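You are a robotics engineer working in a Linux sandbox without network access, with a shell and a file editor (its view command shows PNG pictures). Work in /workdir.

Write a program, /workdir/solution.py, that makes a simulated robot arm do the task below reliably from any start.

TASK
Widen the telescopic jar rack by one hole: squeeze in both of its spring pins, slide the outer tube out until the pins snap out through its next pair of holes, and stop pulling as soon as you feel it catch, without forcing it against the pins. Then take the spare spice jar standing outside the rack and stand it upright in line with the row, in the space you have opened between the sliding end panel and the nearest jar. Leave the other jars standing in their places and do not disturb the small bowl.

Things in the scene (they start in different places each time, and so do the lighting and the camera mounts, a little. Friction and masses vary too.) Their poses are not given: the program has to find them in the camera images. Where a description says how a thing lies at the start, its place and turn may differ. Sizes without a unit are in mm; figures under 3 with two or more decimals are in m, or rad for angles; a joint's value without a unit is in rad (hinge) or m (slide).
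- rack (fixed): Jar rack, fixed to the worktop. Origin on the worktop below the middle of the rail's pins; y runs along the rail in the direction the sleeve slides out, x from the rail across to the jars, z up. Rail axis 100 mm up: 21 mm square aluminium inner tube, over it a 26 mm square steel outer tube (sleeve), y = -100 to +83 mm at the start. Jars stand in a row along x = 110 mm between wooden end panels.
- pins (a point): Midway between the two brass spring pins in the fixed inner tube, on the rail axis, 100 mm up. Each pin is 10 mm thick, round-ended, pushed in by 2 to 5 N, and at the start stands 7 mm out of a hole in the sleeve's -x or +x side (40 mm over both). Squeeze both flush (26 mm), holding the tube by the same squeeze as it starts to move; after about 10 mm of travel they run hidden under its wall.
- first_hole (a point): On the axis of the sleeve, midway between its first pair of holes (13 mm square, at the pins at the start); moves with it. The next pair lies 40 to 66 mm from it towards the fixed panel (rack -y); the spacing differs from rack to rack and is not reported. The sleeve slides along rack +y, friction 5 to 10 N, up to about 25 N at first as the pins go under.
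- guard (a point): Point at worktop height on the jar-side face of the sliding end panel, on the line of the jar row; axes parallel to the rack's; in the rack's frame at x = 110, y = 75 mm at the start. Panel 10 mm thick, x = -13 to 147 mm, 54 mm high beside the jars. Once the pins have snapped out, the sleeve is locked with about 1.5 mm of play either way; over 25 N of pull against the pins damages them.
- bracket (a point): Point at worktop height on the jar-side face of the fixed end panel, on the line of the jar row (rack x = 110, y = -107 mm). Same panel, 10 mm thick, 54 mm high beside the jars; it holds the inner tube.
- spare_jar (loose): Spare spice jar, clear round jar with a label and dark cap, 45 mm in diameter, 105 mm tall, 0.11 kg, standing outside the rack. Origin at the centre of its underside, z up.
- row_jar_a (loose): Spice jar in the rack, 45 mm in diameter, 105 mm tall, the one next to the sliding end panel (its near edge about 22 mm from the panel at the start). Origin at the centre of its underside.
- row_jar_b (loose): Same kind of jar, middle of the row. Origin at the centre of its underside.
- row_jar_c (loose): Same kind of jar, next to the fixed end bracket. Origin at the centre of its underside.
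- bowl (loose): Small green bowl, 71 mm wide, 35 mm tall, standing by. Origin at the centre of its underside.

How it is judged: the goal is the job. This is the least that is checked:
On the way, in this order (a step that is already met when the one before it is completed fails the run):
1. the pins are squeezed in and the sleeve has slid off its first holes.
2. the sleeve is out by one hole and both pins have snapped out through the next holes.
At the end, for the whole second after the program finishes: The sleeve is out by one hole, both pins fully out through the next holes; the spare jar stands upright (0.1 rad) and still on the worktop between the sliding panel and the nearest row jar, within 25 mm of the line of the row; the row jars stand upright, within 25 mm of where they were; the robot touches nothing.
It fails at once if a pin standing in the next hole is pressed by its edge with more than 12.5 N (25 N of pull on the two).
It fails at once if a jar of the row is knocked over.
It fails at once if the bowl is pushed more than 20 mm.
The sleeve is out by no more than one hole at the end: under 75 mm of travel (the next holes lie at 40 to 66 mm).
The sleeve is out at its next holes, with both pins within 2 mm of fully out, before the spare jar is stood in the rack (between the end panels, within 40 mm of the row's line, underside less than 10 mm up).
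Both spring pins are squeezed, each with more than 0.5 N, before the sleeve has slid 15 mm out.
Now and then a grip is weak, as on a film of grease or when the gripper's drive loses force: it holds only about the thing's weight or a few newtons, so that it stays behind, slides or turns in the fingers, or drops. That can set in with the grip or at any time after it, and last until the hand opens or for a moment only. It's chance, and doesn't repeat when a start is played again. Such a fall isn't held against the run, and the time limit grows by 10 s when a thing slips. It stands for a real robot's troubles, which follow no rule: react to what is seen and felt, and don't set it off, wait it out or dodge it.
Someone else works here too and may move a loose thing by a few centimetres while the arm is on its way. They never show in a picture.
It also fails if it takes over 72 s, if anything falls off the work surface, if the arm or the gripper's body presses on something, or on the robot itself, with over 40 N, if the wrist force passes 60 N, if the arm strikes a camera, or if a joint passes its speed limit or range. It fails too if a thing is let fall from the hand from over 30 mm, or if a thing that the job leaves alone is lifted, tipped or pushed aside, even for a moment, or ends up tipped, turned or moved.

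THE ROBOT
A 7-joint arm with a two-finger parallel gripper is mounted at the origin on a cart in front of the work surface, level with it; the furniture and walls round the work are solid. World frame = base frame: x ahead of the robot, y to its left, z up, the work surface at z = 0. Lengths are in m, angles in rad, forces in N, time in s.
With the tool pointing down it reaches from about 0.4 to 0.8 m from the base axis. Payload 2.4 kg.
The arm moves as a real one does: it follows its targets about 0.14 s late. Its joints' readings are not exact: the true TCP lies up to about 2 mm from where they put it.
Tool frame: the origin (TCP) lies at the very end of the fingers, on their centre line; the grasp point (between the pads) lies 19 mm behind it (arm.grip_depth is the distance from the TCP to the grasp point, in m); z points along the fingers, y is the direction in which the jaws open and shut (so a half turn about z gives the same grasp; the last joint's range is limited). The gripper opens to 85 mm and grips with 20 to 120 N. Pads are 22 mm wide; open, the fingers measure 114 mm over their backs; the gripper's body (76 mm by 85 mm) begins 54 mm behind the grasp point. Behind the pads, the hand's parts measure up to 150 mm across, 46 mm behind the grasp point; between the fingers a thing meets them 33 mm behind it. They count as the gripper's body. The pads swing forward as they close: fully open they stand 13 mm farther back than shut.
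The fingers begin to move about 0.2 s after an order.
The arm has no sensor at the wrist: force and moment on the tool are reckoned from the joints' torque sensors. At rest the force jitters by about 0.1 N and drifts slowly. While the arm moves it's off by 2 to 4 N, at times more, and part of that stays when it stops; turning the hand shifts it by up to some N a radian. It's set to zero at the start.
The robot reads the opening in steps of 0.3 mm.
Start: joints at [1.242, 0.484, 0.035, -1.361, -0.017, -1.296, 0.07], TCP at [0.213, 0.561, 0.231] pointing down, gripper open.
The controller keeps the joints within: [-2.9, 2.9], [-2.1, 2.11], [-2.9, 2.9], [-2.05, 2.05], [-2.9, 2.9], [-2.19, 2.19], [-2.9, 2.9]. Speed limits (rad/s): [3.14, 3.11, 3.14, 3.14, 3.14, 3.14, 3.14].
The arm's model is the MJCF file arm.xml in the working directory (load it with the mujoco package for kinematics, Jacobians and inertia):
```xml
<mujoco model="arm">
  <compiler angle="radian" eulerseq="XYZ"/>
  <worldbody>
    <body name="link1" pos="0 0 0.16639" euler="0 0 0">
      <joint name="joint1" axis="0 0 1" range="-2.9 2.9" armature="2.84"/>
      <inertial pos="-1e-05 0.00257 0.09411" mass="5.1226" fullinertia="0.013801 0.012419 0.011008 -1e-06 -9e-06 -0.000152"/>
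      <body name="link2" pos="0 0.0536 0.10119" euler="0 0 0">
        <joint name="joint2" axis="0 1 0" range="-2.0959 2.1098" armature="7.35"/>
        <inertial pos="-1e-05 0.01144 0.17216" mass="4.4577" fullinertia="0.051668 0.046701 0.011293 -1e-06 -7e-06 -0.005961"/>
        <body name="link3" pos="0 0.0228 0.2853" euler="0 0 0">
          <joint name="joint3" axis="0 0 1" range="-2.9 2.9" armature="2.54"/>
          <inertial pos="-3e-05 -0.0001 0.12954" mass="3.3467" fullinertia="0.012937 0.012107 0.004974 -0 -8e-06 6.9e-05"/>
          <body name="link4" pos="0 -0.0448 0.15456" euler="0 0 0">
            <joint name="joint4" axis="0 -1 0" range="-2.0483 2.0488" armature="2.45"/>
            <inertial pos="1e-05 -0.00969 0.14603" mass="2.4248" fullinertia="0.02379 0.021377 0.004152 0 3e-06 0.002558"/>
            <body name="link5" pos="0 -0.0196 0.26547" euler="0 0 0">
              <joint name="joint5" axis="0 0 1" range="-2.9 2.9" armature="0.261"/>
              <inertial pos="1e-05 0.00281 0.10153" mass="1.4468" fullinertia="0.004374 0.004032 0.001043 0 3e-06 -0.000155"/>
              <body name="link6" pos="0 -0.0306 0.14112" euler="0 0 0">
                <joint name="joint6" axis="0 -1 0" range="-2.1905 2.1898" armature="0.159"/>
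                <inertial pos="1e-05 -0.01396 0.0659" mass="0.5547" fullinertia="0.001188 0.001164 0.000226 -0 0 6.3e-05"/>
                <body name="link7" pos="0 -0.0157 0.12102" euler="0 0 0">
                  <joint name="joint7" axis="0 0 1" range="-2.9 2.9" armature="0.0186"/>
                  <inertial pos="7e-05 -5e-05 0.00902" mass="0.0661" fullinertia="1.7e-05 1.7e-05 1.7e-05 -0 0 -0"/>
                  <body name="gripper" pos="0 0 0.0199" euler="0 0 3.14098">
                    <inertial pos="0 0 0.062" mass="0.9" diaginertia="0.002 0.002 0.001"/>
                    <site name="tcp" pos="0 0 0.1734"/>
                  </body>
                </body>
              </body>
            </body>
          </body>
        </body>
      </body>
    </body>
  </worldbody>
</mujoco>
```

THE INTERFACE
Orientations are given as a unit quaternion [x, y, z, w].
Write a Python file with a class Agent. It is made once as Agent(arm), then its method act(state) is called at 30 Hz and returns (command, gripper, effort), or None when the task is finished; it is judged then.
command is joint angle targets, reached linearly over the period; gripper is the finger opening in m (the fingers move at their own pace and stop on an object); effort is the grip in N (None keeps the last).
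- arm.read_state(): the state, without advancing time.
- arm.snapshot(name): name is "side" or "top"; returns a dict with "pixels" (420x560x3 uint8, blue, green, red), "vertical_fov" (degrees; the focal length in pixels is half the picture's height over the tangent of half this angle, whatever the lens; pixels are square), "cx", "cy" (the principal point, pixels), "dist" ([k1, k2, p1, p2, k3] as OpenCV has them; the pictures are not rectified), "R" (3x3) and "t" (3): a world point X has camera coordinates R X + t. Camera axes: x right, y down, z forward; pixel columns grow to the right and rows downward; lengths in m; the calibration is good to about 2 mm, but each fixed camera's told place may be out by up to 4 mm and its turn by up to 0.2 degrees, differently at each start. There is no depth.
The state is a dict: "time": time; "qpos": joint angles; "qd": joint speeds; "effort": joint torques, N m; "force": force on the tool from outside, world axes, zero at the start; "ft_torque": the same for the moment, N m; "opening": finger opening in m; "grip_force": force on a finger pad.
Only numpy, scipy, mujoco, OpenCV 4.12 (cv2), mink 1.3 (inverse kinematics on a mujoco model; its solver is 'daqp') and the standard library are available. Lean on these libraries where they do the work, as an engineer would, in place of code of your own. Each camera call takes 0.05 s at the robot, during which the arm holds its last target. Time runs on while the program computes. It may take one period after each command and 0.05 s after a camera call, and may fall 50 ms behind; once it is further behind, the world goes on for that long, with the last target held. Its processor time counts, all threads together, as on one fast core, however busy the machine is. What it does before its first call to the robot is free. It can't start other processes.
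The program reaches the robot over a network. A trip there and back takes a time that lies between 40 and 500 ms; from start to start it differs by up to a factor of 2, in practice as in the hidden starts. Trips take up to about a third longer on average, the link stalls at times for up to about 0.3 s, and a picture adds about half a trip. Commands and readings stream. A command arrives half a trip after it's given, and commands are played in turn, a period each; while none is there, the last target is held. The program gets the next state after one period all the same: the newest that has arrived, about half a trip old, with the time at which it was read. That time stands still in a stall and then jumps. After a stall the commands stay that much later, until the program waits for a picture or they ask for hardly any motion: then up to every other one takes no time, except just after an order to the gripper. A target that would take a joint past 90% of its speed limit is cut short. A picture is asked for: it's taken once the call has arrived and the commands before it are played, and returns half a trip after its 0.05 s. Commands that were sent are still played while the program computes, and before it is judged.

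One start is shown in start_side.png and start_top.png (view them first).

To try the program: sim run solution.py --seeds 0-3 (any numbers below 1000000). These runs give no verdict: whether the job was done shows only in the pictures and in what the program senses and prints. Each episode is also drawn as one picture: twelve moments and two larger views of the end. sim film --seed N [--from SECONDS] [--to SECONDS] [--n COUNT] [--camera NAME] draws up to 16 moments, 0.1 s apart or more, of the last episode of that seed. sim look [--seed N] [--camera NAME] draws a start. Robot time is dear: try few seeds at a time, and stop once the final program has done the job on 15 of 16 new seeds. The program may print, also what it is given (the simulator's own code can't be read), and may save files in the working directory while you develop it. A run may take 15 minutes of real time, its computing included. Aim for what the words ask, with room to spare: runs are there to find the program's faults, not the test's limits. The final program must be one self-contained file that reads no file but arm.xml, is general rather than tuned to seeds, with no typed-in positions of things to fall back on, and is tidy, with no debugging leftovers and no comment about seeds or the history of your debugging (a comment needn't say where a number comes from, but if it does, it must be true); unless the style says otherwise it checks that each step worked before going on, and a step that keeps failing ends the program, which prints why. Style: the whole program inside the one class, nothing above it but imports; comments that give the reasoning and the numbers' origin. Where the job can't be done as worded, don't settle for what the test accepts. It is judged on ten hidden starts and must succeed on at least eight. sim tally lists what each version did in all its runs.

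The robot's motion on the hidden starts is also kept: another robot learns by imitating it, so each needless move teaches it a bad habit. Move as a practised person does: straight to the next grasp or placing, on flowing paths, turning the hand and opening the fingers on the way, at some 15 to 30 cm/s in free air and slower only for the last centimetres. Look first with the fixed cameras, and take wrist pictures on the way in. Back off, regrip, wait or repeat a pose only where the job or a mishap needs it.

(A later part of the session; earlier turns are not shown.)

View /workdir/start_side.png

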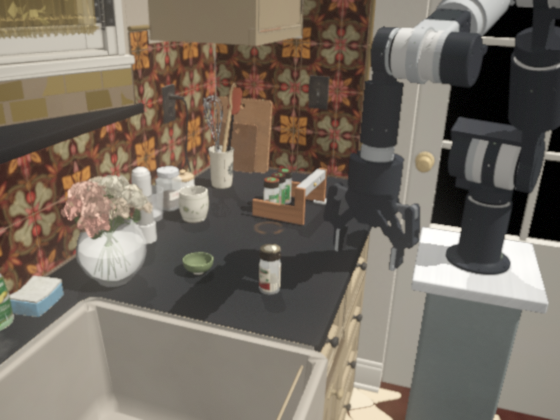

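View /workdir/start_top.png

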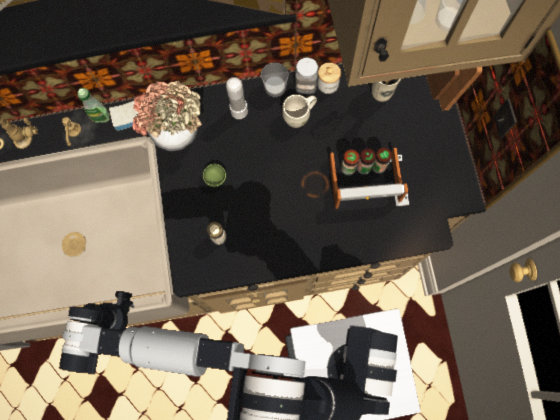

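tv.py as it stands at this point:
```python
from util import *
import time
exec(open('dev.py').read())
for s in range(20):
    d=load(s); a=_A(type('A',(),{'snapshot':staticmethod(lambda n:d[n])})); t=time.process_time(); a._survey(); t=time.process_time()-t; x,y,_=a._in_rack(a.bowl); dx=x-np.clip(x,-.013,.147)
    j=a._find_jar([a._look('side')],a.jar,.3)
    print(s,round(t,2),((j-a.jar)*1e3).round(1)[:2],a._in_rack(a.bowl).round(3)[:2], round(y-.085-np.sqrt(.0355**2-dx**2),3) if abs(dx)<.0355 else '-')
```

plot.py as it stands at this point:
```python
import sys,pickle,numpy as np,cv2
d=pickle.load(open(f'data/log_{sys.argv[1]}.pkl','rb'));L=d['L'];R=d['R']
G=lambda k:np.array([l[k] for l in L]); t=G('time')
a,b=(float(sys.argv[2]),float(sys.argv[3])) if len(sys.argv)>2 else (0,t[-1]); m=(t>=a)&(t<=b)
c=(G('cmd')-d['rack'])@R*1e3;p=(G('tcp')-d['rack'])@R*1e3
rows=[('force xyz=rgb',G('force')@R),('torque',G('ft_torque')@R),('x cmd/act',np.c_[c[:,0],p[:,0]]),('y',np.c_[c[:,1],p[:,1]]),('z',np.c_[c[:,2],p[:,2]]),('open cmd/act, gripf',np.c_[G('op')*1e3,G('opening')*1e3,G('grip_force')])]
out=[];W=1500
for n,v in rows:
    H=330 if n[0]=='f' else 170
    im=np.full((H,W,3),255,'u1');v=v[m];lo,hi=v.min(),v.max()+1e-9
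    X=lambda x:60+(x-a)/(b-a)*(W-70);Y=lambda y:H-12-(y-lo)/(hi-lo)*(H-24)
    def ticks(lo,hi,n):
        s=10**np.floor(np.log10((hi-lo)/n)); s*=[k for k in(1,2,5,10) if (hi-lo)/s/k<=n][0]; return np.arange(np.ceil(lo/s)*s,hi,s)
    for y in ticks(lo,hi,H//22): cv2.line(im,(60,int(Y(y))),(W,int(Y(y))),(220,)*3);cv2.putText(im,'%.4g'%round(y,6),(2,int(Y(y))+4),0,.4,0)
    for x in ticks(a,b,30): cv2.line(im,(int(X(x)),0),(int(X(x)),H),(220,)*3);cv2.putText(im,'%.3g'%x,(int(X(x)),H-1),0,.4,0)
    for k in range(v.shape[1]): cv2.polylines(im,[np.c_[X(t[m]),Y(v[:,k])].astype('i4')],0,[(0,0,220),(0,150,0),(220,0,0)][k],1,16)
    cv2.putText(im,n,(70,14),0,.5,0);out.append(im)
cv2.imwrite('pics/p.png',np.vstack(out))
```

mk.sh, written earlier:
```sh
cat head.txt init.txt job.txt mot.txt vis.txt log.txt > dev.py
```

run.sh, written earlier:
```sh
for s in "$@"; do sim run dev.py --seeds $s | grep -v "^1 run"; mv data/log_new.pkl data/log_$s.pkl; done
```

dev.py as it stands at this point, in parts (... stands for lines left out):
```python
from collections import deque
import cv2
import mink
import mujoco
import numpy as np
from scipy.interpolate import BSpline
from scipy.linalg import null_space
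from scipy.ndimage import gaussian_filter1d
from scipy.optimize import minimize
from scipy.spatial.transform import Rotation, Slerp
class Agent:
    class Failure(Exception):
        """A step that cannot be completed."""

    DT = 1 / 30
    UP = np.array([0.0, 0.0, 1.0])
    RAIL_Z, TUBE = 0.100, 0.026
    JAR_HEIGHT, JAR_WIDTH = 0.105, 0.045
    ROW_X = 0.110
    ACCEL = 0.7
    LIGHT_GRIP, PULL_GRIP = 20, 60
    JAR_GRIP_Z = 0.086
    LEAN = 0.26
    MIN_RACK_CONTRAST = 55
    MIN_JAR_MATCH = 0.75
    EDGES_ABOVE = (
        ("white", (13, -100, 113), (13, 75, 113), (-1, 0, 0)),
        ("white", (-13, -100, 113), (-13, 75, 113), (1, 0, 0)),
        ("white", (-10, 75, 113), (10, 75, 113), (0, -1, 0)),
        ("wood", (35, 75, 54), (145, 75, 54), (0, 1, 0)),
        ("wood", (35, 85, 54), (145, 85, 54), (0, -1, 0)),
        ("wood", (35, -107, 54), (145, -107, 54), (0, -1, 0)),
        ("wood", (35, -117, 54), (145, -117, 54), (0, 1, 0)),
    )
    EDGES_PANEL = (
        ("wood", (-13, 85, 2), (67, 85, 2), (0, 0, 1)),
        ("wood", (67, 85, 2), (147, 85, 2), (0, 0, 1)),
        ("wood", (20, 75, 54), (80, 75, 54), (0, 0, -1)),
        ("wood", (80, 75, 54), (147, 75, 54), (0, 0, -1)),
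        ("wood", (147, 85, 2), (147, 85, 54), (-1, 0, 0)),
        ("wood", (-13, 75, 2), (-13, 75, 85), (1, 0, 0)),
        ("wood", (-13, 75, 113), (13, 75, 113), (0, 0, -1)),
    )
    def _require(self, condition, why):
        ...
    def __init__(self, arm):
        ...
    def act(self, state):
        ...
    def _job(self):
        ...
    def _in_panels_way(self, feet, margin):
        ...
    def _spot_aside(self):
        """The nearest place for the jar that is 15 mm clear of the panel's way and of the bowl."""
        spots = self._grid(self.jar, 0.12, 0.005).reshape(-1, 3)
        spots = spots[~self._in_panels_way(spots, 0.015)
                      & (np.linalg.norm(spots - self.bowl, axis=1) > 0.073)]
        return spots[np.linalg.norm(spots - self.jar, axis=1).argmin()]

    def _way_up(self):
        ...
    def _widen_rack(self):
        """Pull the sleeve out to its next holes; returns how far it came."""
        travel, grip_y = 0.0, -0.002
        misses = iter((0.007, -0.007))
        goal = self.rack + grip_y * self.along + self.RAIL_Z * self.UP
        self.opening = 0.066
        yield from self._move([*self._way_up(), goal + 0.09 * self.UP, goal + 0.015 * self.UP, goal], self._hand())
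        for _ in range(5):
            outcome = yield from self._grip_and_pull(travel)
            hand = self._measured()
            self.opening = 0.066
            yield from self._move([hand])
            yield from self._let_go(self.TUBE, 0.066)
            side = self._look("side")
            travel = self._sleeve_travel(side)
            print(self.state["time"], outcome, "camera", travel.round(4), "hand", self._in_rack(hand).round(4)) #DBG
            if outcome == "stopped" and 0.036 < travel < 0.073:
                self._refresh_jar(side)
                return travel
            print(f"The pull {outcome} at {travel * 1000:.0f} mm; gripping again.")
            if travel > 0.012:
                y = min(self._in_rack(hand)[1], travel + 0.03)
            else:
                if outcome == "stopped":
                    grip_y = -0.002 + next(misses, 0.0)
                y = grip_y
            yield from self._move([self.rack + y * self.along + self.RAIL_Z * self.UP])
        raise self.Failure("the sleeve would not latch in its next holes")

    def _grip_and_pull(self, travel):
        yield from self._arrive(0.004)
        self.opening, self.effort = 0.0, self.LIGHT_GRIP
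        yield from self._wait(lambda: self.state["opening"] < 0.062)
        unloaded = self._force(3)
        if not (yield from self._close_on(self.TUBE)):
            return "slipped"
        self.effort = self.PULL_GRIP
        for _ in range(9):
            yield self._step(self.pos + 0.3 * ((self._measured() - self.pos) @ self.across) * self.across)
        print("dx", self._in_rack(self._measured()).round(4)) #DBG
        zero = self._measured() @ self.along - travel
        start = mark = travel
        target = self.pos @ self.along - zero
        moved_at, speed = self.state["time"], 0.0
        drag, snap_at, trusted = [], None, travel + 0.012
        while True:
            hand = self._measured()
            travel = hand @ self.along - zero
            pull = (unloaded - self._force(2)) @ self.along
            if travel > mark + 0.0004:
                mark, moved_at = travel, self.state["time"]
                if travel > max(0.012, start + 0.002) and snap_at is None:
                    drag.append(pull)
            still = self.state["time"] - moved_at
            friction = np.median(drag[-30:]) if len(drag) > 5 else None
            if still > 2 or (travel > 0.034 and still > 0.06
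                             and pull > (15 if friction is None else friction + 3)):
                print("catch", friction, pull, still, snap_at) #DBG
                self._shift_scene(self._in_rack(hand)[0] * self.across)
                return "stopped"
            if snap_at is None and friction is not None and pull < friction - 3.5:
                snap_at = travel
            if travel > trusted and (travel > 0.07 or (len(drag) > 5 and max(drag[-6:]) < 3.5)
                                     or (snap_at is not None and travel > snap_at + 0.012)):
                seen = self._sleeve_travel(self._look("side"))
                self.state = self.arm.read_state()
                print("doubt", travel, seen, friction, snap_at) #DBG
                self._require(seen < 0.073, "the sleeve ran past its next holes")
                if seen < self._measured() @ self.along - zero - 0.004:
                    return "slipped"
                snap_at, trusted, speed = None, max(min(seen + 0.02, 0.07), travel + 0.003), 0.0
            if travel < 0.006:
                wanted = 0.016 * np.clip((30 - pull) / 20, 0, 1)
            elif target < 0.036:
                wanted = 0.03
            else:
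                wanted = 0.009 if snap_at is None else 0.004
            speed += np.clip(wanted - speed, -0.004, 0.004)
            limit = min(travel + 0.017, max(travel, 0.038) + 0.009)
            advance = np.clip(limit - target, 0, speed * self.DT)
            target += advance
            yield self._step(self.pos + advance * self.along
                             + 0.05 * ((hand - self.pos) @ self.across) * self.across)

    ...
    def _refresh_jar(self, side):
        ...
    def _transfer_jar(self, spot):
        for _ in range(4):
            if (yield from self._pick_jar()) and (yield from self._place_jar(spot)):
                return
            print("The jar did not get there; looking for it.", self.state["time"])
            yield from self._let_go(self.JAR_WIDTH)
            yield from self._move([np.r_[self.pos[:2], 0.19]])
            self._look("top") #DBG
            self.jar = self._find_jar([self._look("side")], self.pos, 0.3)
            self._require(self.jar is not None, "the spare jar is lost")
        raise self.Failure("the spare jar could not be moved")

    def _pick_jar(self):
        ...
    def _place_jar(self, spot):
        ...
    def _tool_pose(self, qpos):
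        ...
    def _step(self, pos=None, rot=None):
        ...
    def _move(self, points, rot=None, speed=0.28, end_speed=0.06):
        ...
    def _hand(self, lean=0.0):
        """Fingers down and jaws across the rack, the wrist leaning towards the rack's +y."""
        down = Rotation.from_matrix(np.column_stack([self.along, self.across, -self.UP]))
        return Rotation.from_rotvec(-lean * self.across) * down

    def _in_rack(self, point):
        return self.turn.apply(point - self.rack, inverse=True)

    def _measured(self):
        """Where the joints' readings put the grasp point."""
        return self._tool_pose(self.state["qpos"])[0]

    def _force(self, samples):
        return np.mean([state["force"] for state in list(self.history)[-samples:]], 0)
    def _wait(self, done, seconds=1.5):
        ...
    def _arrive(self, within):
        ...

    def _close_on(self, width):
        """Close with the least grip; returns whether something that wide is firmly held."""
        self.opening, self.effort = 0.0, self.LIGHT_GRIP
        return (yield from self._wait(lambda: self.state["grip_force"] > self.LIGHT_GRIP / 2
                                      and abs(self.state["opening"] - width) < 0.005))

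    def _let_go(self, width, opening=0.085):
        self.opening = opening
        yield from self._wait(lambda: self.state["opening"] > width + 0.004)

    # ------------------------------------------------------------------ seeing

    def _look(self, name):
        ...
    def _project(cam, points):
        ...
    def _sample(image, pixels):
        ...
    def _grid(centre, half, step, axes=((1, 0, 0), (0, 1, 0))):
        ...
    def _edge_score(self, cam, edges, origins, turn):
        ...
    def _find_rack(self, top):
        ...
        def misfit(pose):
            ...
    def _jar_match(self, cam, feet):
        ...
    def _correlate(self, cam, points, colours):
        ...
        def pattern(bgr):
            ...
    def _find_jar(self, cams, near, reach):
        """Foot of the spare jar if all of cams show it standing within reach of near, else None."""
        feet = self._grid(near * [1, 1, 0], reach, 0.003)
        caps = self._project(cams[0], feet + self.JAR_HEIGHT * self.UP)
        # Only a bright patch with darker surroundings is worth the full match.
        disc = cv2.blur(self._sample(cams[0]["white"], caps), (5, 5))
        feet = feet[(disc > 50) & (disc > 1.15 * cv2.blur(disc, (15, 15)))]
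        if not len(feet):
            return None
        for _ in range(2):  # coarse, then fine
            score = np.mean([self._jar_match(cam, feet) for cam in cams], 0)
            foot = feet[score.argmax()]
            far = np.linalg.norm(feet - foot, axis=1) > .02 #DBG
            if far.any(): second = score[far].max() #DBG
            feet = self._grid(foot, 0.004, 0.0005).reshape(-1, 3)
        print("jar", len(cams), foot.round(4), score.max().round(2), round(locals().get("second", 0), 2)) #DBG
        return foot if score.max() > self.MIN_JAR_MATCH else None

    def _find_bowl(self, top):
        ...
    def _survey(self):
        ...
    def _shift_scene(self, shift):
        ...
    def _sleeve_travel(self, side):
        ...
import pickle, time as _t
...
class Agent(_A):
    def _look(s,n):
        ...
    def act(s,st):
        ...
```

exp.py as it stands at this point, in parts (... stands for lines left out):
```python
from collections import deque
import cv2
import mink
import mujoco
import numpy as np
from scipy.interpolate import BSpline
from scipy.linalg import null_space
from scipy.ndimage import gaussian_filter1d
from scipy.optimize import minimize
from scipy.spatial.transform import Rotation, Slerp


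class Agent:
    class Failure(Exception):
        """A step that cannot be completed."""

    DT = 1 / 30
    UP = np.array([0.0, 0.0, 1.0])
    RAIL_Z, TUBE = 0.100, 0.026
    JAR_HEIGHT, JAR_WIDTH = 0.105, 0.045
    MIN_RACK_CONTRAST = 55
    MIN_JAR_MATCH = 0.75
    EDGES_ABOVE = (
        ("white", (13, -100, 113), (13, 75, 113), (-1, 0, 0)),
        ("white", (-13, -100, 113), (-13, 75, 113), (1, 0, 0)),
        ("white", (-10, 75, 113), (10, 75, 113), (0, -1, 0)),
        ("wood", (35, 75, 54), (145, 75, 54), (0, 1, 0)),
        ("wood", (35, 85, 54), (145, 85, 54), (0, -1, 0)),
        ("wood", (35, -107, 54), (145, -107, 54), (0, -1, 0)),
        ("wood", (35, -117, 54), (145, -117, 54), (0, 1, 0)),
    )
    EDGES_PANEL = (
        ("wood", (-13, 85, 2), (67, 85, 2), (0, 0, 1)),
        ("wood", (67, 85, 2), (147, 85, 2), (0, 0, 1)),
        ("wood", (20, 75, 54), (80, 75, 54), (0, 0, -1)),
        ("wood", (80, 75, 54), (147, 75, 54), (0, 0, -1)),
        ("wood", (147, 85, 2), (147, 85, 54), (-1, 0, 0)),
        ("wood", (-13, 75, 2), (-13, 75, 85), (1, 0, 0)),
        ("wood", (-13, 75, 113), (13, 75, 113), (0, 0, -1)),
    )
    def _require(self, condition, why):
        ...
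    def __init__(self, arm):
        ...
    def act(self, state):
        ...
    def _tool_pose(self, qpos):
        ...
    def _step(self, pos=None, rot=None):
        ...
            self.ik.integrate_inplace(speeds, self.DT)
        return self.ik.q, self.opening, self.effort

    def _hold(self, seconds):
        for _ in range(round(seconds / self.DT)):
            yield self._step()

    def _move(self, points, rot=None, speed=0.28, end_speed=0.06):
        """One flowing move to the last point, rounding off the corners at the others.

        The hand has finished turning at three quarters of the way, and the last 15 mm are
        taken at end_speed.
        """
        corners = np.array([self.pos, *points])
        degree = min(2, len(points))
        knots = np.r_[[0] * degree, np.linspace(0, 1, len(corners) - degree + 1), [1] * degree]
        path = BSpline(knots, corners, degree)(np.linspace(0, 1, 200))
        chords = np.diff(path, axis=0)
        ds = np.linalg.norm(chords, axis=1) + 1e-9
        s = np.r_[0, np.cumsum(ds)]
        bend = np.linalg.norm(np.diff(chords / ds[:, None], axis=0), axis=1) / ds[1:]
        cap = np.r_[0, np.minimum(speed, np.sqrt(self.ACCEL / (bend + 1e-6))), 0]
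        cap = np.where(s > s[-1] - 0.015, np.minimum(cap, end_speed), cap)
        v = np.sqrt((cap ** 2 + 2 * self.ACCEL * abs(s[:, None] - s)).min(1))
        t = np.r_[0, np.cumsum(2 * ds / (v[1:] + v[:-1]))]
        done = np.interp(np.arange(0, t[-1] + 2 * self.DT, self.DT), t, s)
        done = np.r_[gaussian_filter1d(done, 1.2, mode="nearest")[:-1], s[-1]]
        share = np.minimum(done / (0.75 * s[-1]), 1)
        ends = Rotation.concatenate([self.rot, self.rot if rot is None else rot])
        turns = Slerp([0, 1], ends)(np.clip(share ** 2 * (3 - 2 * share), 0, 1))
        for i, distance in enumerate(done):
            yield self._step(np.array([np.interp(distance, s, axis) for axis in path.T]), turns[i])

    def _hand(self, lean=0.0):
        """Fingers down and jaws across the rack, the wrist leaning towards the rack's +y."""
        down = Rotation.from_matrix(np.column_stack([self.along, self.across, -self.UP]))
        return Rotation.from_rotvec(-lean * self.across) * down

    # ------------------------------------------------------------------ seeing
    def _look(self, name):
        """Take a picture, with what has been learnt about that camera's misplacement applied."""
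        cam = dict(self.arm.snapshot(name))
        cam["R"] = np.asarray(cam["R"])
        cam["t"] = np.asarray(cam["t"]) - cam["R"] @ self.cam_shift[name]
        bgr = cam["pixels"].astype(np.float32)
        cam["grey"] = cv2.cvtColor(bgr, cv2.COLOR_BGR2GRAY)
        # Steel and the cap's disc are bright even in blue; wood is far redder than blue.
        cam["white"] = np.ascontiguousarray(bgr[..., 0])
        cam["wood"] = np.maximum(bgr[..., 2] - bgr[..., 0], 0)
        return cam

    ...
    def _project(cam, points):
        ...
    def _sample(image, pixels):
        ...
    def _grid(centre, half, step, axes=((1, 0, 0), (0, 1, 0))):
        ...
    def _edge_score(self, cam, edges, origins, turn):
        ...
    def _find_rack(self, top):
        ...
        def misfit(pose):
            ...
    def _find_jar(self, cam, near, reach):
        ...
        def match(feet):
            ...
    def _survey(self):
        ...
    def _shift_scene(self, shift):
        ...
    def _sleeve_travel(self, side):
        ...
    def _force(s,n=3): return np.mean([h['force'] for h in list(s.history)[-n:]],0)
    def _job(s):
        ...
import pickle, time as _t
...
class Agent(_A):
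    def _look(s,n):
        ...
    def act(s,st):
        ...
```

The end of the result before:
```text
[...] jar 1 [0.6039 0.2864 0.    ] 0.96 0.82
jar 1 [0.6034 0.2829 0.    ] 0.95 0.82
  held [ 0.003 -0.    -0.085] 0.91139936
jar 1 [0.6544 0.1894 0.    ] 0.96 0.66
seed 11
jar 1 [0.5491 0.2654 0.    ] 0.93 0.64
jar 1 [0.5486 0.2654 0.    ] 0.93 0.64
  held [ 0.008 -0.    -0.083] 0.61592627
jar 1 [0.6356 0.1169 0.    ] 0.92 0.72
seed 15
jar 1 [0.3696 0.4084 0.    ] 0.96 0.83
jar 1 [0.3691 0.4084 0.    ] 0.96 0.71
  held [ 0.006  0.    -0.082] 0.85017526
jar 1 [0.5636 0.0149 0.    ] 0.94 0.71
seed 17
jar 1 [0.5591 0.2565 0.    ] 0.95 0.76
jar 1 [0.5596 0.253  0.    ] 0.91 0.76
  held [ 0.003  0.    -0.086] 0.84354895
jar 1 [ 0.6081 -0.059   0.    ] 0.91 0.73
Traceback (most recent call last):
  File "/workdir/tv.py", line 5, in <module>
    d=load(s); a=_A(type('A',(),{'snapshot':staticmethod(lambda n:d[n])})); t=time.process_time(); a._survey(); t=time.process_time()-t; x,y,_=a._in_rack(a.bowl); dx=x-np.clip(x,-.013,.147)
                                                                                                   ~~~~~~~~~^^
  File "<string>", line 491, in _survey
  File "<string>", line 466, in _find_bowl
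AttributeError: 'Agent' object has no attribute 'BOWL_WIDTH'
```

```bash
cd /workdir; sed -i 's/    ROW_X = 0.110/    ROW_X = 0.110\n    BOWL_WIDTH = 0.071/' head.txt; sh mk.sh; python tv.py | paste - - - -; python plot.py 17 3 12
```

View /workdir/pics/p.png

```text
jar 2 [0.5051 0.3589 0.    ] 0.97 0.68	bowl 0.8878718535469108	jar 1 [0.5024 0.3607 0.    ] 0.96 0.77	0 0.5 [0. 0.] [0.126 0.245] 0.125
jar 2 [0.3657 0.4249 0.    ] 0.97 0.69	bowl 0.8924485125858124	jar 1 [0.3664 0.4237 0.    ] 0.96 0.8	1 0.39 [1.  0.5] [0.165 0.165] 0.05
jar 2 [0.3917 0.2277 0.    ] 0.96 0.63	bowl 0.8810068649885584	jar 1 [0.3923 0.229  0.    ] 0.94 0.68	2 0.43 [ 0.5 -0.5] [0.078 0.423] 0.302
jar 2 [0.5278 0.3139 0.    ] 0.97 0.69	bowl 0.9061784897025171	jar 1 [0.5281 0.3142 0.    ] 0.96 0.82	3 0.42 [0.5 1.5] [0.18  0.199] 0.101
jar 2 [0.4708 0.2381 0.    ] 0.97 0.69	bowl 0.88558352402746	jar 1 [0.4733 0.2396 0.    ] 0.95 0.8	4 0.42 [0. 0.] [0.181 0.246] 0.15
jar 2 [0.5469 0.2295 0.    ] 0.96 0.72	bowl 0.8947368421052632	jar 1 [0.5477 0.2302 0.    ] 0.95 0.86	5 0.46 [0.5 1. ] [0.134 0.344] 0.224
jar 2 [0.3415 0.3438 0.    ] 0.96 0.66	bowl 0.9016018306636155	jar 1 [0.3406 0.3449 0.    ] 0.96 0.67	6 0.41 [1.  1.5] [0.161 0.339] 0.222
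jar 2 [0.5292 0.3451 0.    ] 0.97 0.71	bowl 0.8993135011441648	jar 1 [0.5278 0.3449 0.    ] 0.95 0.85	7 0.4 [0.  0.5] [0.075 0.223] 0.103
jar 2 [0.4992 0.3279 0.    ] 0.96 0.69	bowl 0.8993135011441648	jar 1 [0.4984 0.3259 0.    ] 0.96 0.79	8 0.36 [0.  0.5] [0.158 0.165] 0.046
jar 2 [0.6056 0.2488 0.    ] 0.96 0.71	bowl 0.8649885583524027	jar 1 [0.6035 0.2515 0.    ] 0.95 0.82	9 0.41 [0.  0.5] [0.14  0.246] 0.126
jar 2 [0.4506 0.346  0.    ] 0.97 0.65	bowl 0.8901601830663616	jar 1 [0.4504 0.3474 0.    ] 0.96 0.69	10 0.4 [0.  0.5] [0.155 0.235] 0.115
jar 2 [0.5431 0.2646 0.    ] 0.97 0.71	bowl 0.9359267734553776	jar 1 [0.5503 0.2657 0.    ] 0.95 0.64	11 0.4 [0.5 0. ] [0.165 0.248] 0.132
jar 2 [0.4909 0.2463 0.    ] 0.96 0.71	bowl 0.8832951945080092	jar 1 [0.4912 0.247  0.    ] 0.95 0.85	12 0.41 [0.5 1. ] [0.181 0.393] 0.298
jar 2 [0.3596 0.3365 0.    ] 0.97 0.69	bowl 0.9061784897025171	jar 1 [0.3573 0.3352 0.    ] 0.96 0.84	13 0.39 [ 0.5 -0.5] [0.184 0.304] -
jar 2 [0.3959 0.2603 0.    ] 0.96 0.69	bowl 0.8810068649885584	jar 1 [0.3971 0.2604 0.    ] 0.96 0.79	14 0.44 [0.5 0.5] [0.173 0.169] 0.059
jar 2 [0.3675 0.4088 0.    ] 0.97 0.7	bowl 0.88558352402746	jar 1 [0.3664 0.4089 0.    ] 0.96 0.68	15 0.39 [1.  0.5] [0.111 0.344] 0.224
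jar 2 [0.4616 0.3394 0.    ] 0.97 0.73	bowl 0.8924485125858124	jar 1 [0.4626 0.3401 0.    ] 0.96 0.86	16 0.4 [0. 1.] [0.028 0.175] 0.055
jar 2 [0.5559 0.2572 0.    ] 0.96 0.69	bowl 0.9336384439359268	jar 1 [0.5566 0.2567 0.    ] 0.95 0.69	17 0.37 [0.5 1.5] [0.119 0.444] 0.324
jar 2 [0.5074 0.3564 0.    ] 0.97 0.68	bowl 0.8924485125858124	jar 1 [0.5067 0.356  0.    ] 0.96 0.69	18 0.4 [0.5 0. ] [0.094 0.367] 0.247
jar 2 [0.4892 0.3588 0.    ] 0.97 0.68	bowl 0.8878718535469108	jar 1 [0.4902 0.3588 0.    ] 0.96 0.67	19 0.47 [0.5 0.5] [0.079 0.307] 0.187
```

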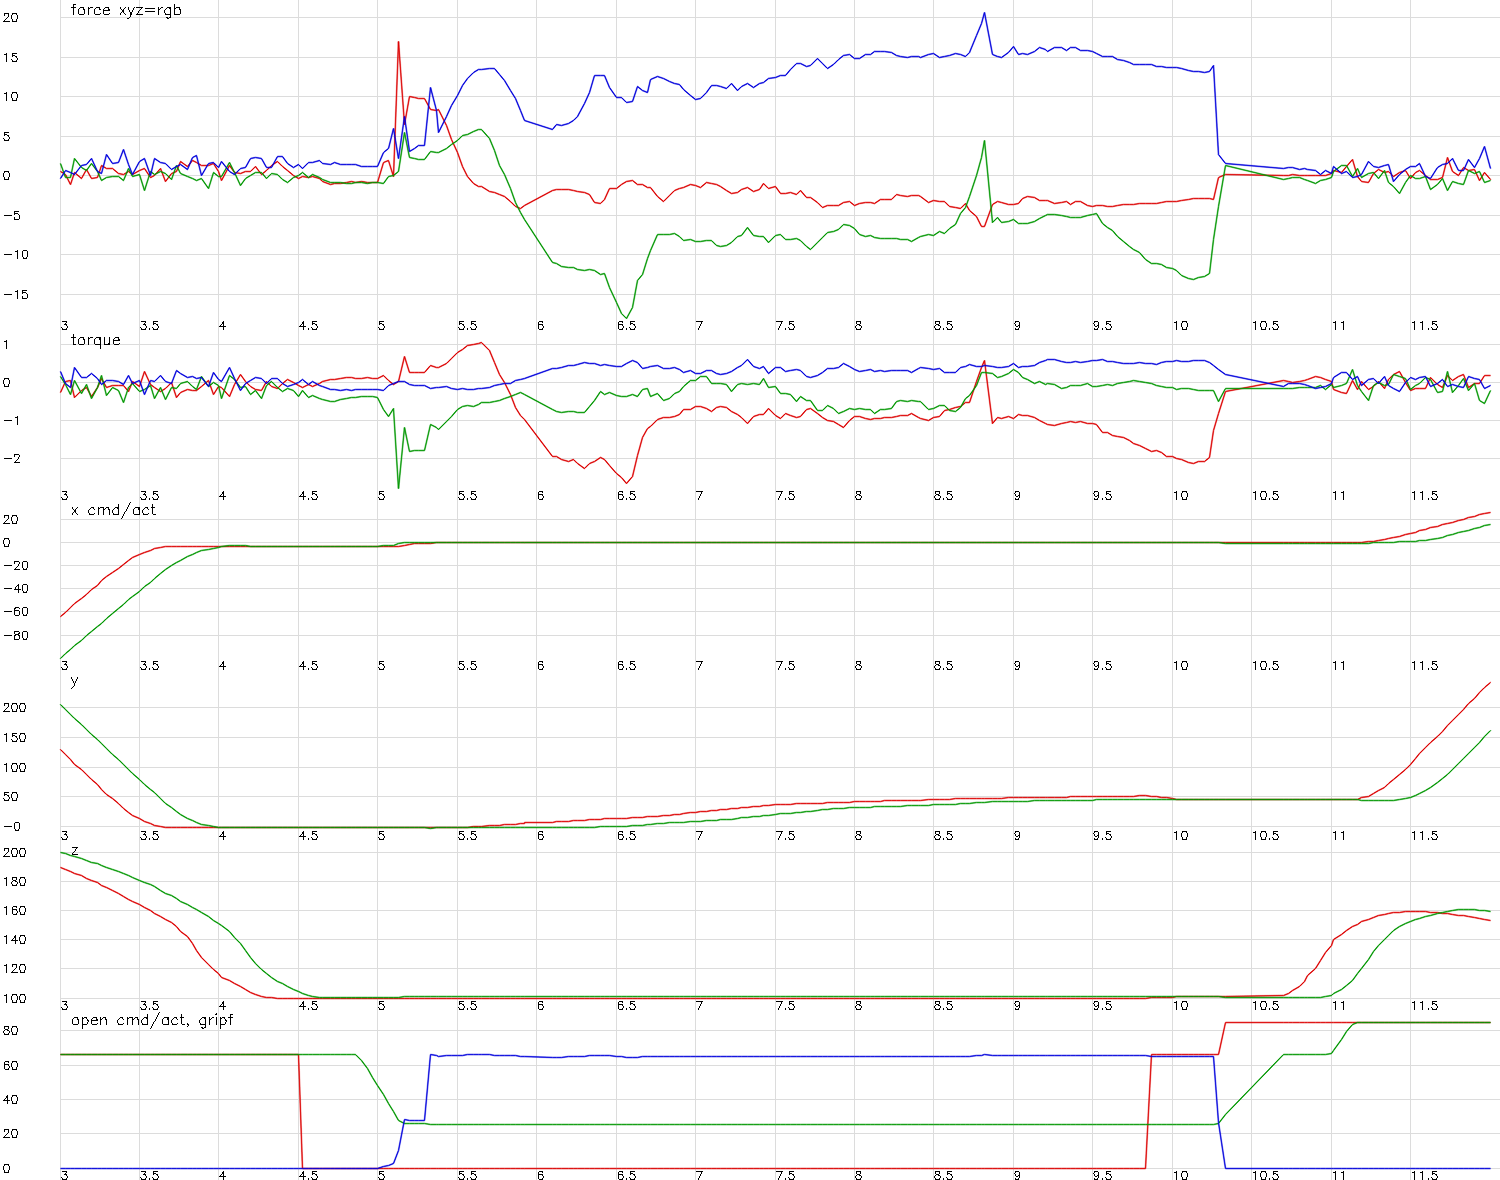

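```bash
cd /workdir; cat > head.txt <<'E'
from collections import deque

import cv2
import mink
import mujoco
import numpy as np
from scipy.interpolate import BSpline
from scipy.linalg import null_space
from scipy.ndimage import gaussian_filter1d
from scipy.optimize import minimize
from scipy.spatial.transform import Rotation, Slerp


class Agent:
    """Widens the telescopic jar rack by one hole and stands the spare jar in the new space.

    The job is a generator that yields one command per period. The hand's position (self.pos) is
    that of the grasp point. "Across" is the rack's x axis, "along" its y axis, and "travel" is
    how far the sleeve has come out.
    """

    class Failure(Exception):
        """A step that cannot be completed."""

    DT = 1 / 30
    UP = np.array([0.0, 0.0, 1.0])

    # Sizes from the task's description.
    RAIL_Z, TUBE, ROW_X = 0.100, 0.026, 0.110
    JAR_HEIGHT, JAR_WIDTH, BOWL_WIDTH = 0.105, 0.045, 0.071
    MAX_TRAVEL = 0.0675  # the widest hole spacing, plus the play

    SPEED, ACCEL = 0.28, 0.7  # in free air
    LIGHT_GRIP = 20  # the least there is, and ample for a jar of 1.1 N
    PULL_GRIP = 60  # holds the first 25 N of pull down to a friction coefficient of about 0.25
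    RAIL_OPENING = 0.066  # 13 mm to spare over each pin
    JAR_GRIP_Z = 0.086  # the pads on cap and shoulder, the cap clear of the palm
    HOVER_Z = 0.14  # the open fingertips are then over 20 mm above the jars
    LEAN = 0.26  # puts the wrist 8 cm to the left of a held jar, clear of the wall cabinet

    # In practice pictures the rack scores over 100, and the jar 0.9 or more.
    MIN_RACK_CONTRAST, MIN_JAR_MATCH = 65, 0.82

    # Straight edges of the rack, in mm in its frame: the picture channel that is bright on the
    # inside, the edge's two ends, and the direction of the inside.
    EDGES_ABOVE = (  # the tops of the sleeve and of both panels, for the top camera
        ("white", (13, -100, 113), (13, 75, 113), (-1, 0, 0)),
        ("white", (-13, -100, 113), (-13, 75, 113), (1, 0, 0)),
        ("white", (-10, 75, 113), (10, 75, 113), (0, -1, 0)),
        ("wood", (35, 75, 54), (145, 75, 54), (0, 1, 0)),
        ("wood", (35, 85, 54), (145, 85, 54), (0, -1, 0)),
        ("wood", (35, -107, 54), (145, -107, 54), (0, -1, 0)),
        ("wood", (35, -117, 54), (145, -117, 54), (0, 1, 0)),
    )
    EDGES_PANEL = (  # the outline of the sliding panel, which faces the side camera
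        ("wood", (-13, 85, 2), (67, 85, 2), (0, 0, 1)),
        ("wood", (67, 85, 2), (147, 85, 2), (0, 0, 1)),
        ("wood", (20, 75, 54), (80, 75, 54), (0, 0, -1)),
        ("wood", (80, 75, 54), (147, 75, 54), (0, 0, -1)),
        ("wood", (147, 85, 2), (147, 85, 54), (-1, 0, 0)),
        ("wood", (-13, 75, 2), (-13, 75, 85), (1, 0, 0)),
        ("wood", (-13, 75, 113), (13, 75, 113), (0, 0, -1)),
    )

E
cat >> init.txt <<'E'
    def _require(self, condition, why):
        if not condition:
            raise self.Failure(why)

E
cat > job.txt <<'E'
    # ------------------------------------------------------------------ the job

    def _job(self):
        qpos = self.state["qpos"]
        self.ik.update(qpos)
        self.posture_task.set_target(qpos)
        self.pos, self.rot = self._tool_pose(qpos)
        self._survey()
        if self._room(self.jar, self.JAR_WIDTH / 2) < self.MAX_TRAVEL:
            print("The spare jar stands in the panel's way; setting it aside first.")
            yield from self._transfer_jar(self._spot_aside())
        travel = yield from self._widen_rack()
        # Midway between the nearest row jar's edge (y = 53 mm) and the panel (75 mm + travel).
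        yield from self._transfer_jar(self._from_rack(self.ROW_X, 0.064 + travel / 2, 0))
        x, y, _ = 1000 * self._in_rack(self.jar)
        print(f"Done: sleeve out by {travel * 1000:.0f} mm, jar at x = {x:.0f}, y = {y:.0f} mm.")

    def _room(self, feet, radius):
        """The travel at which the sliding panel would touch a round thing standing at feet."""
        x, y, _ = self._in_rack(feet).T
        beside = abs(x - np.clip(x, -0.013, 0.147))
        bulge = np.sqrt(np.maximum(radius ** 2 - beside ** 2, 0))
        return np.where(beside < radius, y - bulge - 0.085, np.inf)

    def _spot_aside(self):
        """The nearest place for the jar that is 15 mm clear of the panel's way and of the bowl."""
        radius = self.JAR_WIDTH / 2 + 0.015
        spots = self._grid(self.jar, 0.12, 0.005).reshape(-1, 3)
        spots = spots[(self._room(spots, radius) > self.MAX_TRAVEL)
                      & (np.linalg.norm(spots - self.bowl, axis=1) > radius + self.BOWL_WIDTH / 2)]
        return spots[np.linalg.norm(spots - self.jar, axis=1).argmin()]

    # ------------------------------------------------------------------ the sleeve

    def _widen_rack(self):
        """Pull the sleeve out to its next holes; returns its travel."""
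        # The pins fall back along the pads as the sleeve starts, so the pads go 2 mm behind them.
        # Should the sleeve stay locked, the cameras were out along the rail: try to either side.
        aims = deque([-0.002, 0.006, -0.010])
        goal = self._from_rack(0, aims[0], self.RAIL_Z)
        self.opening = self.RAIL_OPENING
        yield from self._move([goal + 0.09 * self.UP, goal + 0.015 * self.UP, goal], self._hand())
        travel = 0.0
        for _ in range(5):
            outcome, felt = yield from self._grip_and_pull(travel)
            # Taking the target back to where the hand is unloads the pins at once.
            self.opening = self.RAIL_OPENING
            yield from self._move([self._measured()])
            yield from self._let_go(self.TUBE, self.RAIL_OPENING)
            side = self._look("side")
            travel = self._sleeve_travel(side)
            print(self.state["time"], outcome, "camera", travel.round(4), "felt", round(felt, 4)) #DBG
            if travel < felt - 0.004:
                outcome = "slipped"
            if outcome == "locked" and travel > 0.036:
                self._refresh_jar(side)
                return (travel + felt) / 2
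            if outcome == "blocked":
                yield from self._move([np.r_[self.pos[:2], self.HOVER_Z]], gentle=False)
                raise self.Failure(f"the panel has reached the bowl at {travel * 1000:.0f} mm, short"
                                   " of the next holes, and cannot go on without pushing it")
            print(f"The sleeve {outcome} at {travel * 1000:.0f} mm; gripping again.")
            if outcome == "locked":
                aims.rotate(-1)
            # Once the pins run under the wall, anywhere well short of the panel will do.
            y = aims[0] if travel < 0.012 else min(self._in_rack(self.pos)[1], travel + 0.04)
            yield from self._move([self._from_rack(0, y, self.RAIL_Z)])
        raise self.Failure("the sleeve would not latch in its next holes")

    def _grip_and_pull(self, travel):
        """Squeeze the sleeve and pull; returns how that ended, and the travel the hand felt."""
        yield from self._arrive(0.004)
        # The fingers start late, which leaves a moment at rest in which to zero the force.
        self.opening, self.effort = 0.0, self.LIGHT_GRIP
        yield from self._wait(lambda: self.state["opening"] < self.RAIL_OPENING - 0.004)
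        free = [s["force"] for s in self.history if s["opening"] > self.RAIL_OPENING - 0.01]
        if not (yield from self._close_on(self.TUBE)) or not free:
            return "slipped", travel
        # The light grip has drawn the hand on to the rail's true line. Give way to it, and correct
        # the cameras by it.
        self.effort = self.PULL_GRIP
        for _ in range(9):
            yield self._step(self.pos + 0.3 * self._side_strain())
        print("dx", self._in_rack(self._measured()).round(4)) #DBG
        self._shift_scene(self._in_rack(self._measured())[0] * self.across)
        return (yield from self._pull(travel, np.mean(free[-3:], 0)))

    def _pull(self, start, unloaded):
        """Slide the gripped sleeve until it is "locked", has "slipped", or is "blocked" by the bowl.

        As measured in practice runs: the pull peaks as the pins go under, settles at the sliding
        friction, dips by some 10 N as the pins snap out, and rises again 5 mm later as the holes'
        edges meet them. The arm gives about 1 mm per 2.5 N, so bounding the target's lead over
        the hand bounds the pull, however late the readings are.
        """
        zero = self._measured() @ self.along - start
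        room = self._room(self.bowl, self.BOWL_WIDTH / 2)
        mark, moved_at = start, self.state["time"]
        drag, dip_at, trusted_to, speed = [], None, start + 0.012, 0.0
        while True:
            travel = self._measured() @ self.along - zero
            target = self.pos @ self.along - zero
            pull = (unloaded - self._force(2)) @ self.along
            if travel > mark + 0.0004:
                mark, moved_at = travel, self.state["time"]
                if travel > max(0.012, start + 0.002) and dip_at is None:
                    drag.append(pull)
            still = self.state["time"] - moved_at
            # Until it is measured, the friction is taken at its most: 10 N, and 1 N of error.
            friction = np.median(drag[-30:]) if len(drag) > 5 else 11.0
            if still > 2.5 or (travel > 0.034 and still > 0.06 and pull > max(friction, 5) + 3):
                print("catch", friction, pull, still, dip_at) #DBG
                return "locked", travel
            if dip_at is None and len(drag) > 5 and pull < friction - 3.5:
                dip_at = travel

            # A grip that slides feels like a snap with no catch after it, or like too little
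            # friction. Only the camera can tell whether the sleeve has kept up with the hand.
            at_bowl = travel > room - 0.0015 and still > 0.4
            if at_bowl or (travel > trusted_to and (
                    travel > self.MAX_TRAVEL + 0.003
                    or (len(drag) > 5 and max(drag[-6:]) < 4)
                    or (dip_at is not None and travel > dip_at + 0.01))):
                seen = self._sleeve_travel(self._look("side"))
                travel = self._measured() @ self.along - zero
                print("doubt", travel, seen, friction, dip_at) #DBG
                if seen < travel - 0.004:
                    return "slipped", travel
                if at_bowl:
                    return "blocked" if dip_at is None else "locked", travel
                self._require(seen < self.MAX_TRAVEL + 0.005, "the sleeve ran past its next holes")
                dip_at, speed = None, 0.0
                trusted_to = max(min(travel + 0.02, self.MAX_TRAVEL), travel + 0.003)

            # The hand answers about 0.35 s late, so at 4 mm/s it overruns by 1.5 mm, or 4 N.
            if travel > room - 0.0015:
                wanted = 0.0
            elif travel < 0.006:  # the pins go under; ease off if they don't
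                wanted = 0.016 * np.clip((30 - pull) / 20, 0, 1)
            elif target < min(0.036, room - 0.004):  # no hole can come yet
                wanted = 0.03
            elif dip_at is not None or travel > room - 0.006 or travel < start + 0.001:
                wanted = 0.004
            else:
                wanted = 0.009
            speed += np.clip(wanted - speed, -0.004, 0.004)
            # Where the pins may catch, the lead is 9 mm at most: about 22 N, friction included.
            limit = min(travel + 0.017, max(travel, 0.038) + 0.009)
            advance = np.clip(limit - target, 0, speed * self.DT)
            yield self._step(self.pos + advance * self.along + 0.05 * self._side_strain())

    def _side_strain(self):
        """How far the rail holds the hand to one side of its target."""
        return ((self._measured() - self.pos) @ self.across) * self.across

    # ------------------------------------------------------------------ the jar

    def _transfer_jar(self, spot):
        """Stand the spare jar on spot, starting over from wherever a weak grip leaves it."""
        for _ in range(4):
            if (yield from self._pick_jar()):
                yield from self._place_jar(spot)
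            yield from self._let_go(self.JAR_WIDTH, 0.07)
            if self.pos[2] < self.HOVER_Z:
                yield from self._move([np.r_[self.pos[:2], self.HOVER_Z + 0.01]], gentle=False)
            self.jar = self._find_jar([self._look("side")], (self.jar + spot) / 2, 0.3)
            if self.jar is None: self._look("top") #DBG
            self._require(self.jar is not None, "the spare jar is lost")
            if np.linalg.norm(self.jar - spot) < 0.016:
                return
            print("The jar is not in its place; picking it up again.")
        raise self.Failure("the spare jar keeps slipping from the fingers")

    def _refresh_jar(self, side):
        """Follow the jar if someone has moved it; returns whether it is seen."""
        seen = self._find_jar([side], self.jar, 0.1)
        # Under 5 mm, a change is more likely the hand's shadow than a move.
        if seen is not None and np.linalg.norm(seen - self.jar) > 0.005:
            self.jar = seen
        return seen is not None

    def _pick_jar(self):
        """Grip the standing jar, after a last look from just above it; returns whether it's held."""
        self.opening = 0.085
        way = [self.jar + self.HOVER_Z * self.UP]
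        if self.pos[2] < self.HOVER_Z - 0.01:  # first straight up, off the rail
            way = [self.pos + 0.02 * self.UP, self.pos + 0.075 * self.UP] + way
        yield from self._move(way, self._hand(self.LEAN), gentle=False)
        if not self._refresh_jar(self._look("side")):
            return False
        yield from self._move([self.jar + z * self.UP for z in (self.HOVER_Z, 0.11, self.JAR_GRIP_Z)])
        yield from self._arrive(0.008)
        return (yield from self._close_on(self.JAR_WIDTH))

    def _place_jar(self, spot):
        """Carry the jar to spot in one arc and lower it, breaking off if it leaves the fingers."""
        def lost():
            return self.state["opening"] < self.JAR_WIDTH - 0.012

        x, y, _ = self._in_rack(np.linspace(self.jar, spot, 50)).T
        if self._room(spot, self.JAR_WIDTH / 2) > self.MAX_TRAVEL:
            rise = 0.06  # only set aside: at most over the bowl
        elif np.any((abs(x) < 0.045) & (y < 0.185)):
            rise = 0.15  # over the rail, 113 mm high
        else:
            rise = 0.11  # over the panel, 54 mm high
        goal = spot + self.JAR_GRIP_Z * self.UP
        yield from self._move([self.pos + rise / 4 * self.UP, self.pos + rise * self.UP,
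                               goal + rise * self.UP, goal + 0.05 * self.UP,
                               goal + 0.04 * self.UP], gentle=False, unless=lost)
        if lost():
            return
        # A jar that has slid down in the fingers meets the worktop that much sooner.
        sag = self._jar_sag(self._look("side"))
        if not lost():
            yield from self._move([goal + (sag - 0.0005) * self.UP], unless=lost)
            yield from self._arrive(0.004)

E
python - <<'E'
m=open('mot.txt').read()
a=m.index('    def _move('); b=m.index('    def _hand(')
m=m[:a]+'''    def _move(self, points, rot=None, gentle=True, unless=None):
        """One flowing move to the last of the points, rounding off the corners at the others.

        The hand has turned to rot at three quarters of the way. A gentle move takes its last
        15 mm at 5 cm/s. Once unless() holds, the hand brakes to a stop on the path.
        """
        corners = np.array([self.pos, *points])
        degree = min(2, len(points))
        knots = np.r_[[0] * degree, np.linspace(0, 1, len(corners) - degree + 1), [1] * degree]
        path = BSpline(knots, corners, degree)(np.linspace(0, 1, 200))
        chords = np.diff(path, axis=0)
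        ds = np.linalg.norm(chords, axis=1) + 1e-9
        s = np.r_[0, np.cumsum(ds)]
        rot = self.rot if rot is None else rot
        turning = Slerp([0, 1], Rotation.concatenate([self.rot, rot]))
        share = np.minimum(s / (0.75 * s[-1]), 1)
        turned = np.clip(share ** 2 * (3 - 2 * share), 0, 1)

        # The fastest timing within the limits on speed, acceleration and turning (1.3 rad/s).
        bend = np.linalg.norm(np.diff(chords / ds[:, None], axis=0), axis=1) / ds[1:]
        twist = (rot * self.rot.inv()).magnitude() * np.gradient(turned, s)
        cap = np.r_[0, np.minimum(self.SPEED, np.sqrt(self.ACCEL / (bend + 1e-6))), 0]
        cap = np.minimum(cap, 1.3 / (abs(twist) + 1e-6))
        if gentle:
            cap = np.where(s > s[-1] - 0.015, np.minimum(cap, 0.05), cap)
        speed = np.sqrt((cap ** 2 + 2 * self.ACCEL * abs(s[:, None] - s)).min(1))
        t = np.r_[0, np.cumsum(2 * ds / (speed[1:] + speed[:-1]))]

        now, rate = 0.0, 1.0
        while now < t[-1] and rate > 0:
            if rate < 1 or (unless and unless()):
                rate -= 0.125
            now += rate * self.DT
            yield self._step(np.array([np.interp(now, t, axis) for axis in path.T]),
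                             turning(np.interp(now, t, turned)))

'''+m[b:]
m=m.replace('''    def _measured(self):''','''    def _from_rack(self, x, y, z):
        return self.rack + self.turn.apply([x, y, z])

    def _measured(self):''')
m=m.replace("width, opening=0.085","width, opening")
open('mot.txt','w').write(m)
h=open('head.txt').read().replace("from scipy.ndimage import gaussian_filter1d\n","");open('head.txt','w').write(h)
v=open('vis.txt').read()
v=v.replace('''        cam["R"] = np''','''        self.state = self.arm.read_state()
        cam["R"] = np''').replace("> .02 #DBG","> .06 #DBG")
v+='''
    def _jar_sag(self, side):
        """How far the held jar has slid down in the fingers.

        A finger hides part of the cap, so the match is poorer than usual and good to about 4 mm.
        """
        sags = np.arange(-0.006, 0.04, 0.001)
        score = self._jar_match(side, self.pos - (self.JAR_GRIP_Z + sags[:, None]) * self.UP)
        sag = sags[score.argmax()]
        print("sag", sag.round(3), score.max().round(2)) #DBG
        return sag if score.max() > 0.6 and sag > 0.004 else 0.0
'''
open('vis.txt','w').write(v)
E
sh mk.sh; sh run.sh 8 16 20 21 22 23 24 25 26 27 | grep -v -e drawn -e printed -e "bowl 0"
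```

```text
seed 8: ran (12.67 s, 0.29 s of it while the program computed)
  peaks (forces smoothed over 0.04 s; joint_speed as a share of its limit): {'wrist_N': 19.64, 'joint_speed': 0.3}; upsets: ['spare_jar was moved 16 mm at 7.1 s']
    jar 2 [0.4992 0.3279 0.    ] 0.96 0.69
    dx [ 0.0013 -0.002   0.1006]
    doubt 0.045766009784151074 0.04550000000000005 8.561232655418612 None
    10.525 blocked camera 0.0455 felt 0.0458
    Stopped: the panel has reached the bowl at 46 mm, short of the next holes, and cannot go on without pushing it.
seed 16: ran (19.19 s, 0.27 s of it while the program computed)
  peaks (forces smoothed over 0.04 s; joint_speed as a share of its limit): {'wrist_N': 21.05, 'joint_speed': 0.24}; upsets: ['spare_jar was moved 20 mm at 1.6 s']
    jar 2 [0.4616 0.3394 0.    ] 0.97 0.73
    dx [-0.0008 -0.002   0.1005]
    doubt 0.05478491805994759 0.055500000000000056 8.110107032474422 0.05156627697535979
    10.3167 locked camera 0.0555 felt 0.0548
    jar 1 [0.4813 0.3361 0.    ] 0.96 0.72
    jar 1 [0.4803 0.3331 0.    ] 0.96 0.63
    sag -0.006 0.78
    jar 1 [0.677  0.1709 0.    ] 0.95 0.71
    Done: sleeve out by 55 mm, jar at x = 112, y = 88 mm.
seed 20: ran (19.57 s, 0.3 s of it while the program computed)
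  peaks (forces smoothed over 0.04 s; joint_speed as a share of its limit): {'wrist_N': 26.9, 'joint_speed': 0.32}; upsets: ['spare_jar was moved 26 mm at 2.2 s']
    jar 2 [0.501  0.2124 0.    ] 0.97 0.69
    dx [-0.0022 -0.0021  0.1003]
    catch 6.510558512097456 9.81092564207245 0.2583000000000002 0.04692747562164097
    10.4667 locked camera 0.0525 felt 0.0522
    jar 1 [0.48   0.2281 0.    ] 0.96 0.41
    jar 1 [0.48   0.2286 0.    ] 0.96 0.43
    sag -0.006 0.91
    jar 1 [0.5681 0.0023 0.    ] 0.95 0.71
    Done: sleeve out by 52 mm, jar at x = 113, y = 88 mm.
seed 21: ran (20.97 s, 0.33 s of it while the program computed)
  peaks (forces smoothed over 0.04 s; joint_speed as a share of its limit): {'wrist_N': 20.62, 'joint_speed': 0.28}
    jar 2 [0.4104 0.2975 0.    ] 0.96 0.7
    dx [ 0.0012 -0.002   0.1006]
    catch 7.829838319210037 10.936842215230225 0.43329999999999913 0.05307970401900139
    11.325 locked camera 0.0575 felt 0.0579
    jar 1 [0.4064 0.2967 0.    ] 0.95 0.34
    jar 1 [0.4064 0.2967 0.    ] 0.95 0.33
    sag -0.006 0.7
    jar 1 [0.615  0.0511 0.    ] 0.94 0.72
    Done: sleeve out by 58 mm, jar at x = 111, y = 94 mm.
seed 22: ran (20.86 s, 0.36 s of it while the program computed)
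  peaks (forces smoothed over 0.04 s; joint_speed as a share of its limit): {'wrist_N': 19.61, 'joint_speed': 0.52}
    jar 2 [0.4835 0.3348 0.    ] 0.97 0.7
    dx [ 0.0008 -0.0021  0.1005]
    catch 6.940667042719303 10.248406785515863 0.4084000000000003 0.048233461430420635
    10.9667 locked camera 0.0525 felt 0.0535
    jar 1 [0.4836 0.3354 0.    ] 0.96 0.64
    jar 1 [0.4846 0.3334 0.    ] 0.92 0.64
    sag -0.004 0.9
    jar 1 [ 0.5385 -0.0402  0.    ] 0.9 0.66
    Done: sleeve out by 53 mm, jar at x = 113, y = 88 mm.
seed 23: ran (21.69 s, 0.29 s of it while the program computed)
  peaks (forces smoothed over 0.04 s; joint_speed as a share of its limit): {'wrist_N': 24.88, 'joint_speed': 0.25}; upsets: ['spare_jar was moved 27 mm at 12.8 s']
    jar 2 [0.5141 0.4009 0.    ] 0.97 0.64
    dx [-0.0014 -0.0021  0.1004]
    catch 7.919956454931923 11.218246709878718 0.33330000000000126 0.05325668001557922
    11.3833 locked camera 0.0595 felt 0.0585
    jar 1 [0.5118 0.4013 0.    ] 0.95 0.56
    jar 1 [0.5333 0.4178 0.    ] 0.93 0.57
    sag -0.005 0.75
    jar 1 [0.5943 0.0153 0.    ] 0.93 0.66
    Done: sleeve out by 59 mm, jar at x = 111, y = 94 mm.
seed 24: ran (20.61 s, 0.33 s of it while the program computed)
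  peaks (forces smoothed over 0.04 s; joint_speed as a share of its limit): {'wrist_N': 20.3, 'joint_speed': 0.31}; upsets: ['spare_jar was moved 35 mm at 1.8 s']
    jar 2 [0.4278 0.3182 0.    ] 0.96 0.7
    dx [ 0.0024 -0.0021  0.1007]
    catch 7.197752588621247 10.387132675223382 0.33340000000000103 0.05063611547536165
    11.0 locked camera 0.056 felt 0.0563
    jar 1 [0.4007 0.3021 0.    ] 0.95 0.47
    jar 1 [0.4002 0.3001 0.    ] 0.96 0.41
    sag -0.005 0.85
    jar 1 [0.5848 0.03   0.    ] 0.94 0.69
    Done: sleeve out by 56 mm, jar at x = 112, y = 90 mm.
seed 25: ran (18.87 s, 0.31 s of it while the program computed)
  peaks (forces smoothed over 0.04 s; joint_speed as a share of its limit): {'wrist_N': 18.79, 'joint_speed': 0.54}
    jar 2 [0.4429 0.2895 0.    ] 0.97 0.69
    dx [ 0.0022 -0.0021  0.1006]
    catch 7.94011830785094 10.969828462951101 0.43329999999999913 0.03580178204480592
    9.2167 locked camera 0.0415 felt 0.0417
    jar 1 [0.4465 0.291  0.    ] 0.96 0.41
    jar 1 [0.447  0.2925 0.    ] 0.94 0.4
    sag -0.005 0.85
    jar 1 [ 0.5309 -0.0386  0.    ] 0.92 0.69
    Done: sleeve out by 42 mm, jar at x = 112, y = 86 mm.
seed 26: ran (22.04 s, 0.34 s of it while the program computed)
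  peaks (forces smoothed over 0.04 s; joint_speed as a share of its limit): {'wrist_N': 19.25, 'joint_speed': 0.48}
    jar 2 [0.4389 0.3108 0.    ] 0.97 0.7
    dx [ 0.0026 -0.0022  0.1008]
    catch 9.074452981587802 12.492780029805717 0.4665999999999997 0.0568581101707083
    12.0833 locked camera 0.062 felt 0.0628
    jar 1 [0.4422 0.3119 0.    ] 0.96 0.48
    jar 1 [0.4427 0.3114 0.    ] 0.93 0.52
    sag -0.006 0.89
    jar 1 [0.5147 0.0168 0.    ] 0.93 0.68
    Done: sleeve out by 62 mm, jar at x = 110, y = 94 mm.
seed 27: ran (19.32 s, 0.4 s of it while the program computed)
  peaks (forces smoothed over 0.04 s; joint_speed as a share of its limit): {'wrist_N': 21.04, 'joint_speed': 0.26}; upsets: ['spare_jar was moved 32 mm at 2.0 s']
    jar 2 [0.5318 0.2421 0.    ] 0.96 0.69
    The spare jar stands in the panel's way; setting it aside first.
    jar 1 [0.5019 0.2605 0.    ] 0.95 0.55
    sag -0.006 0.8
    jar 1 [0.5297 0.277  0.    ] 0.95 0.82
    dx [ 0.0009 -0.0019  0.1005]
    doubt 0.05764956492649487 0.05750000000000006 7.082207354215303 None
    17.4167 blocked camera 0.058 felt 0.0576
    Stopped: the panel has reached the bowl at 58 mm, short of the next holes, and cannot go on without pushing it.
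```

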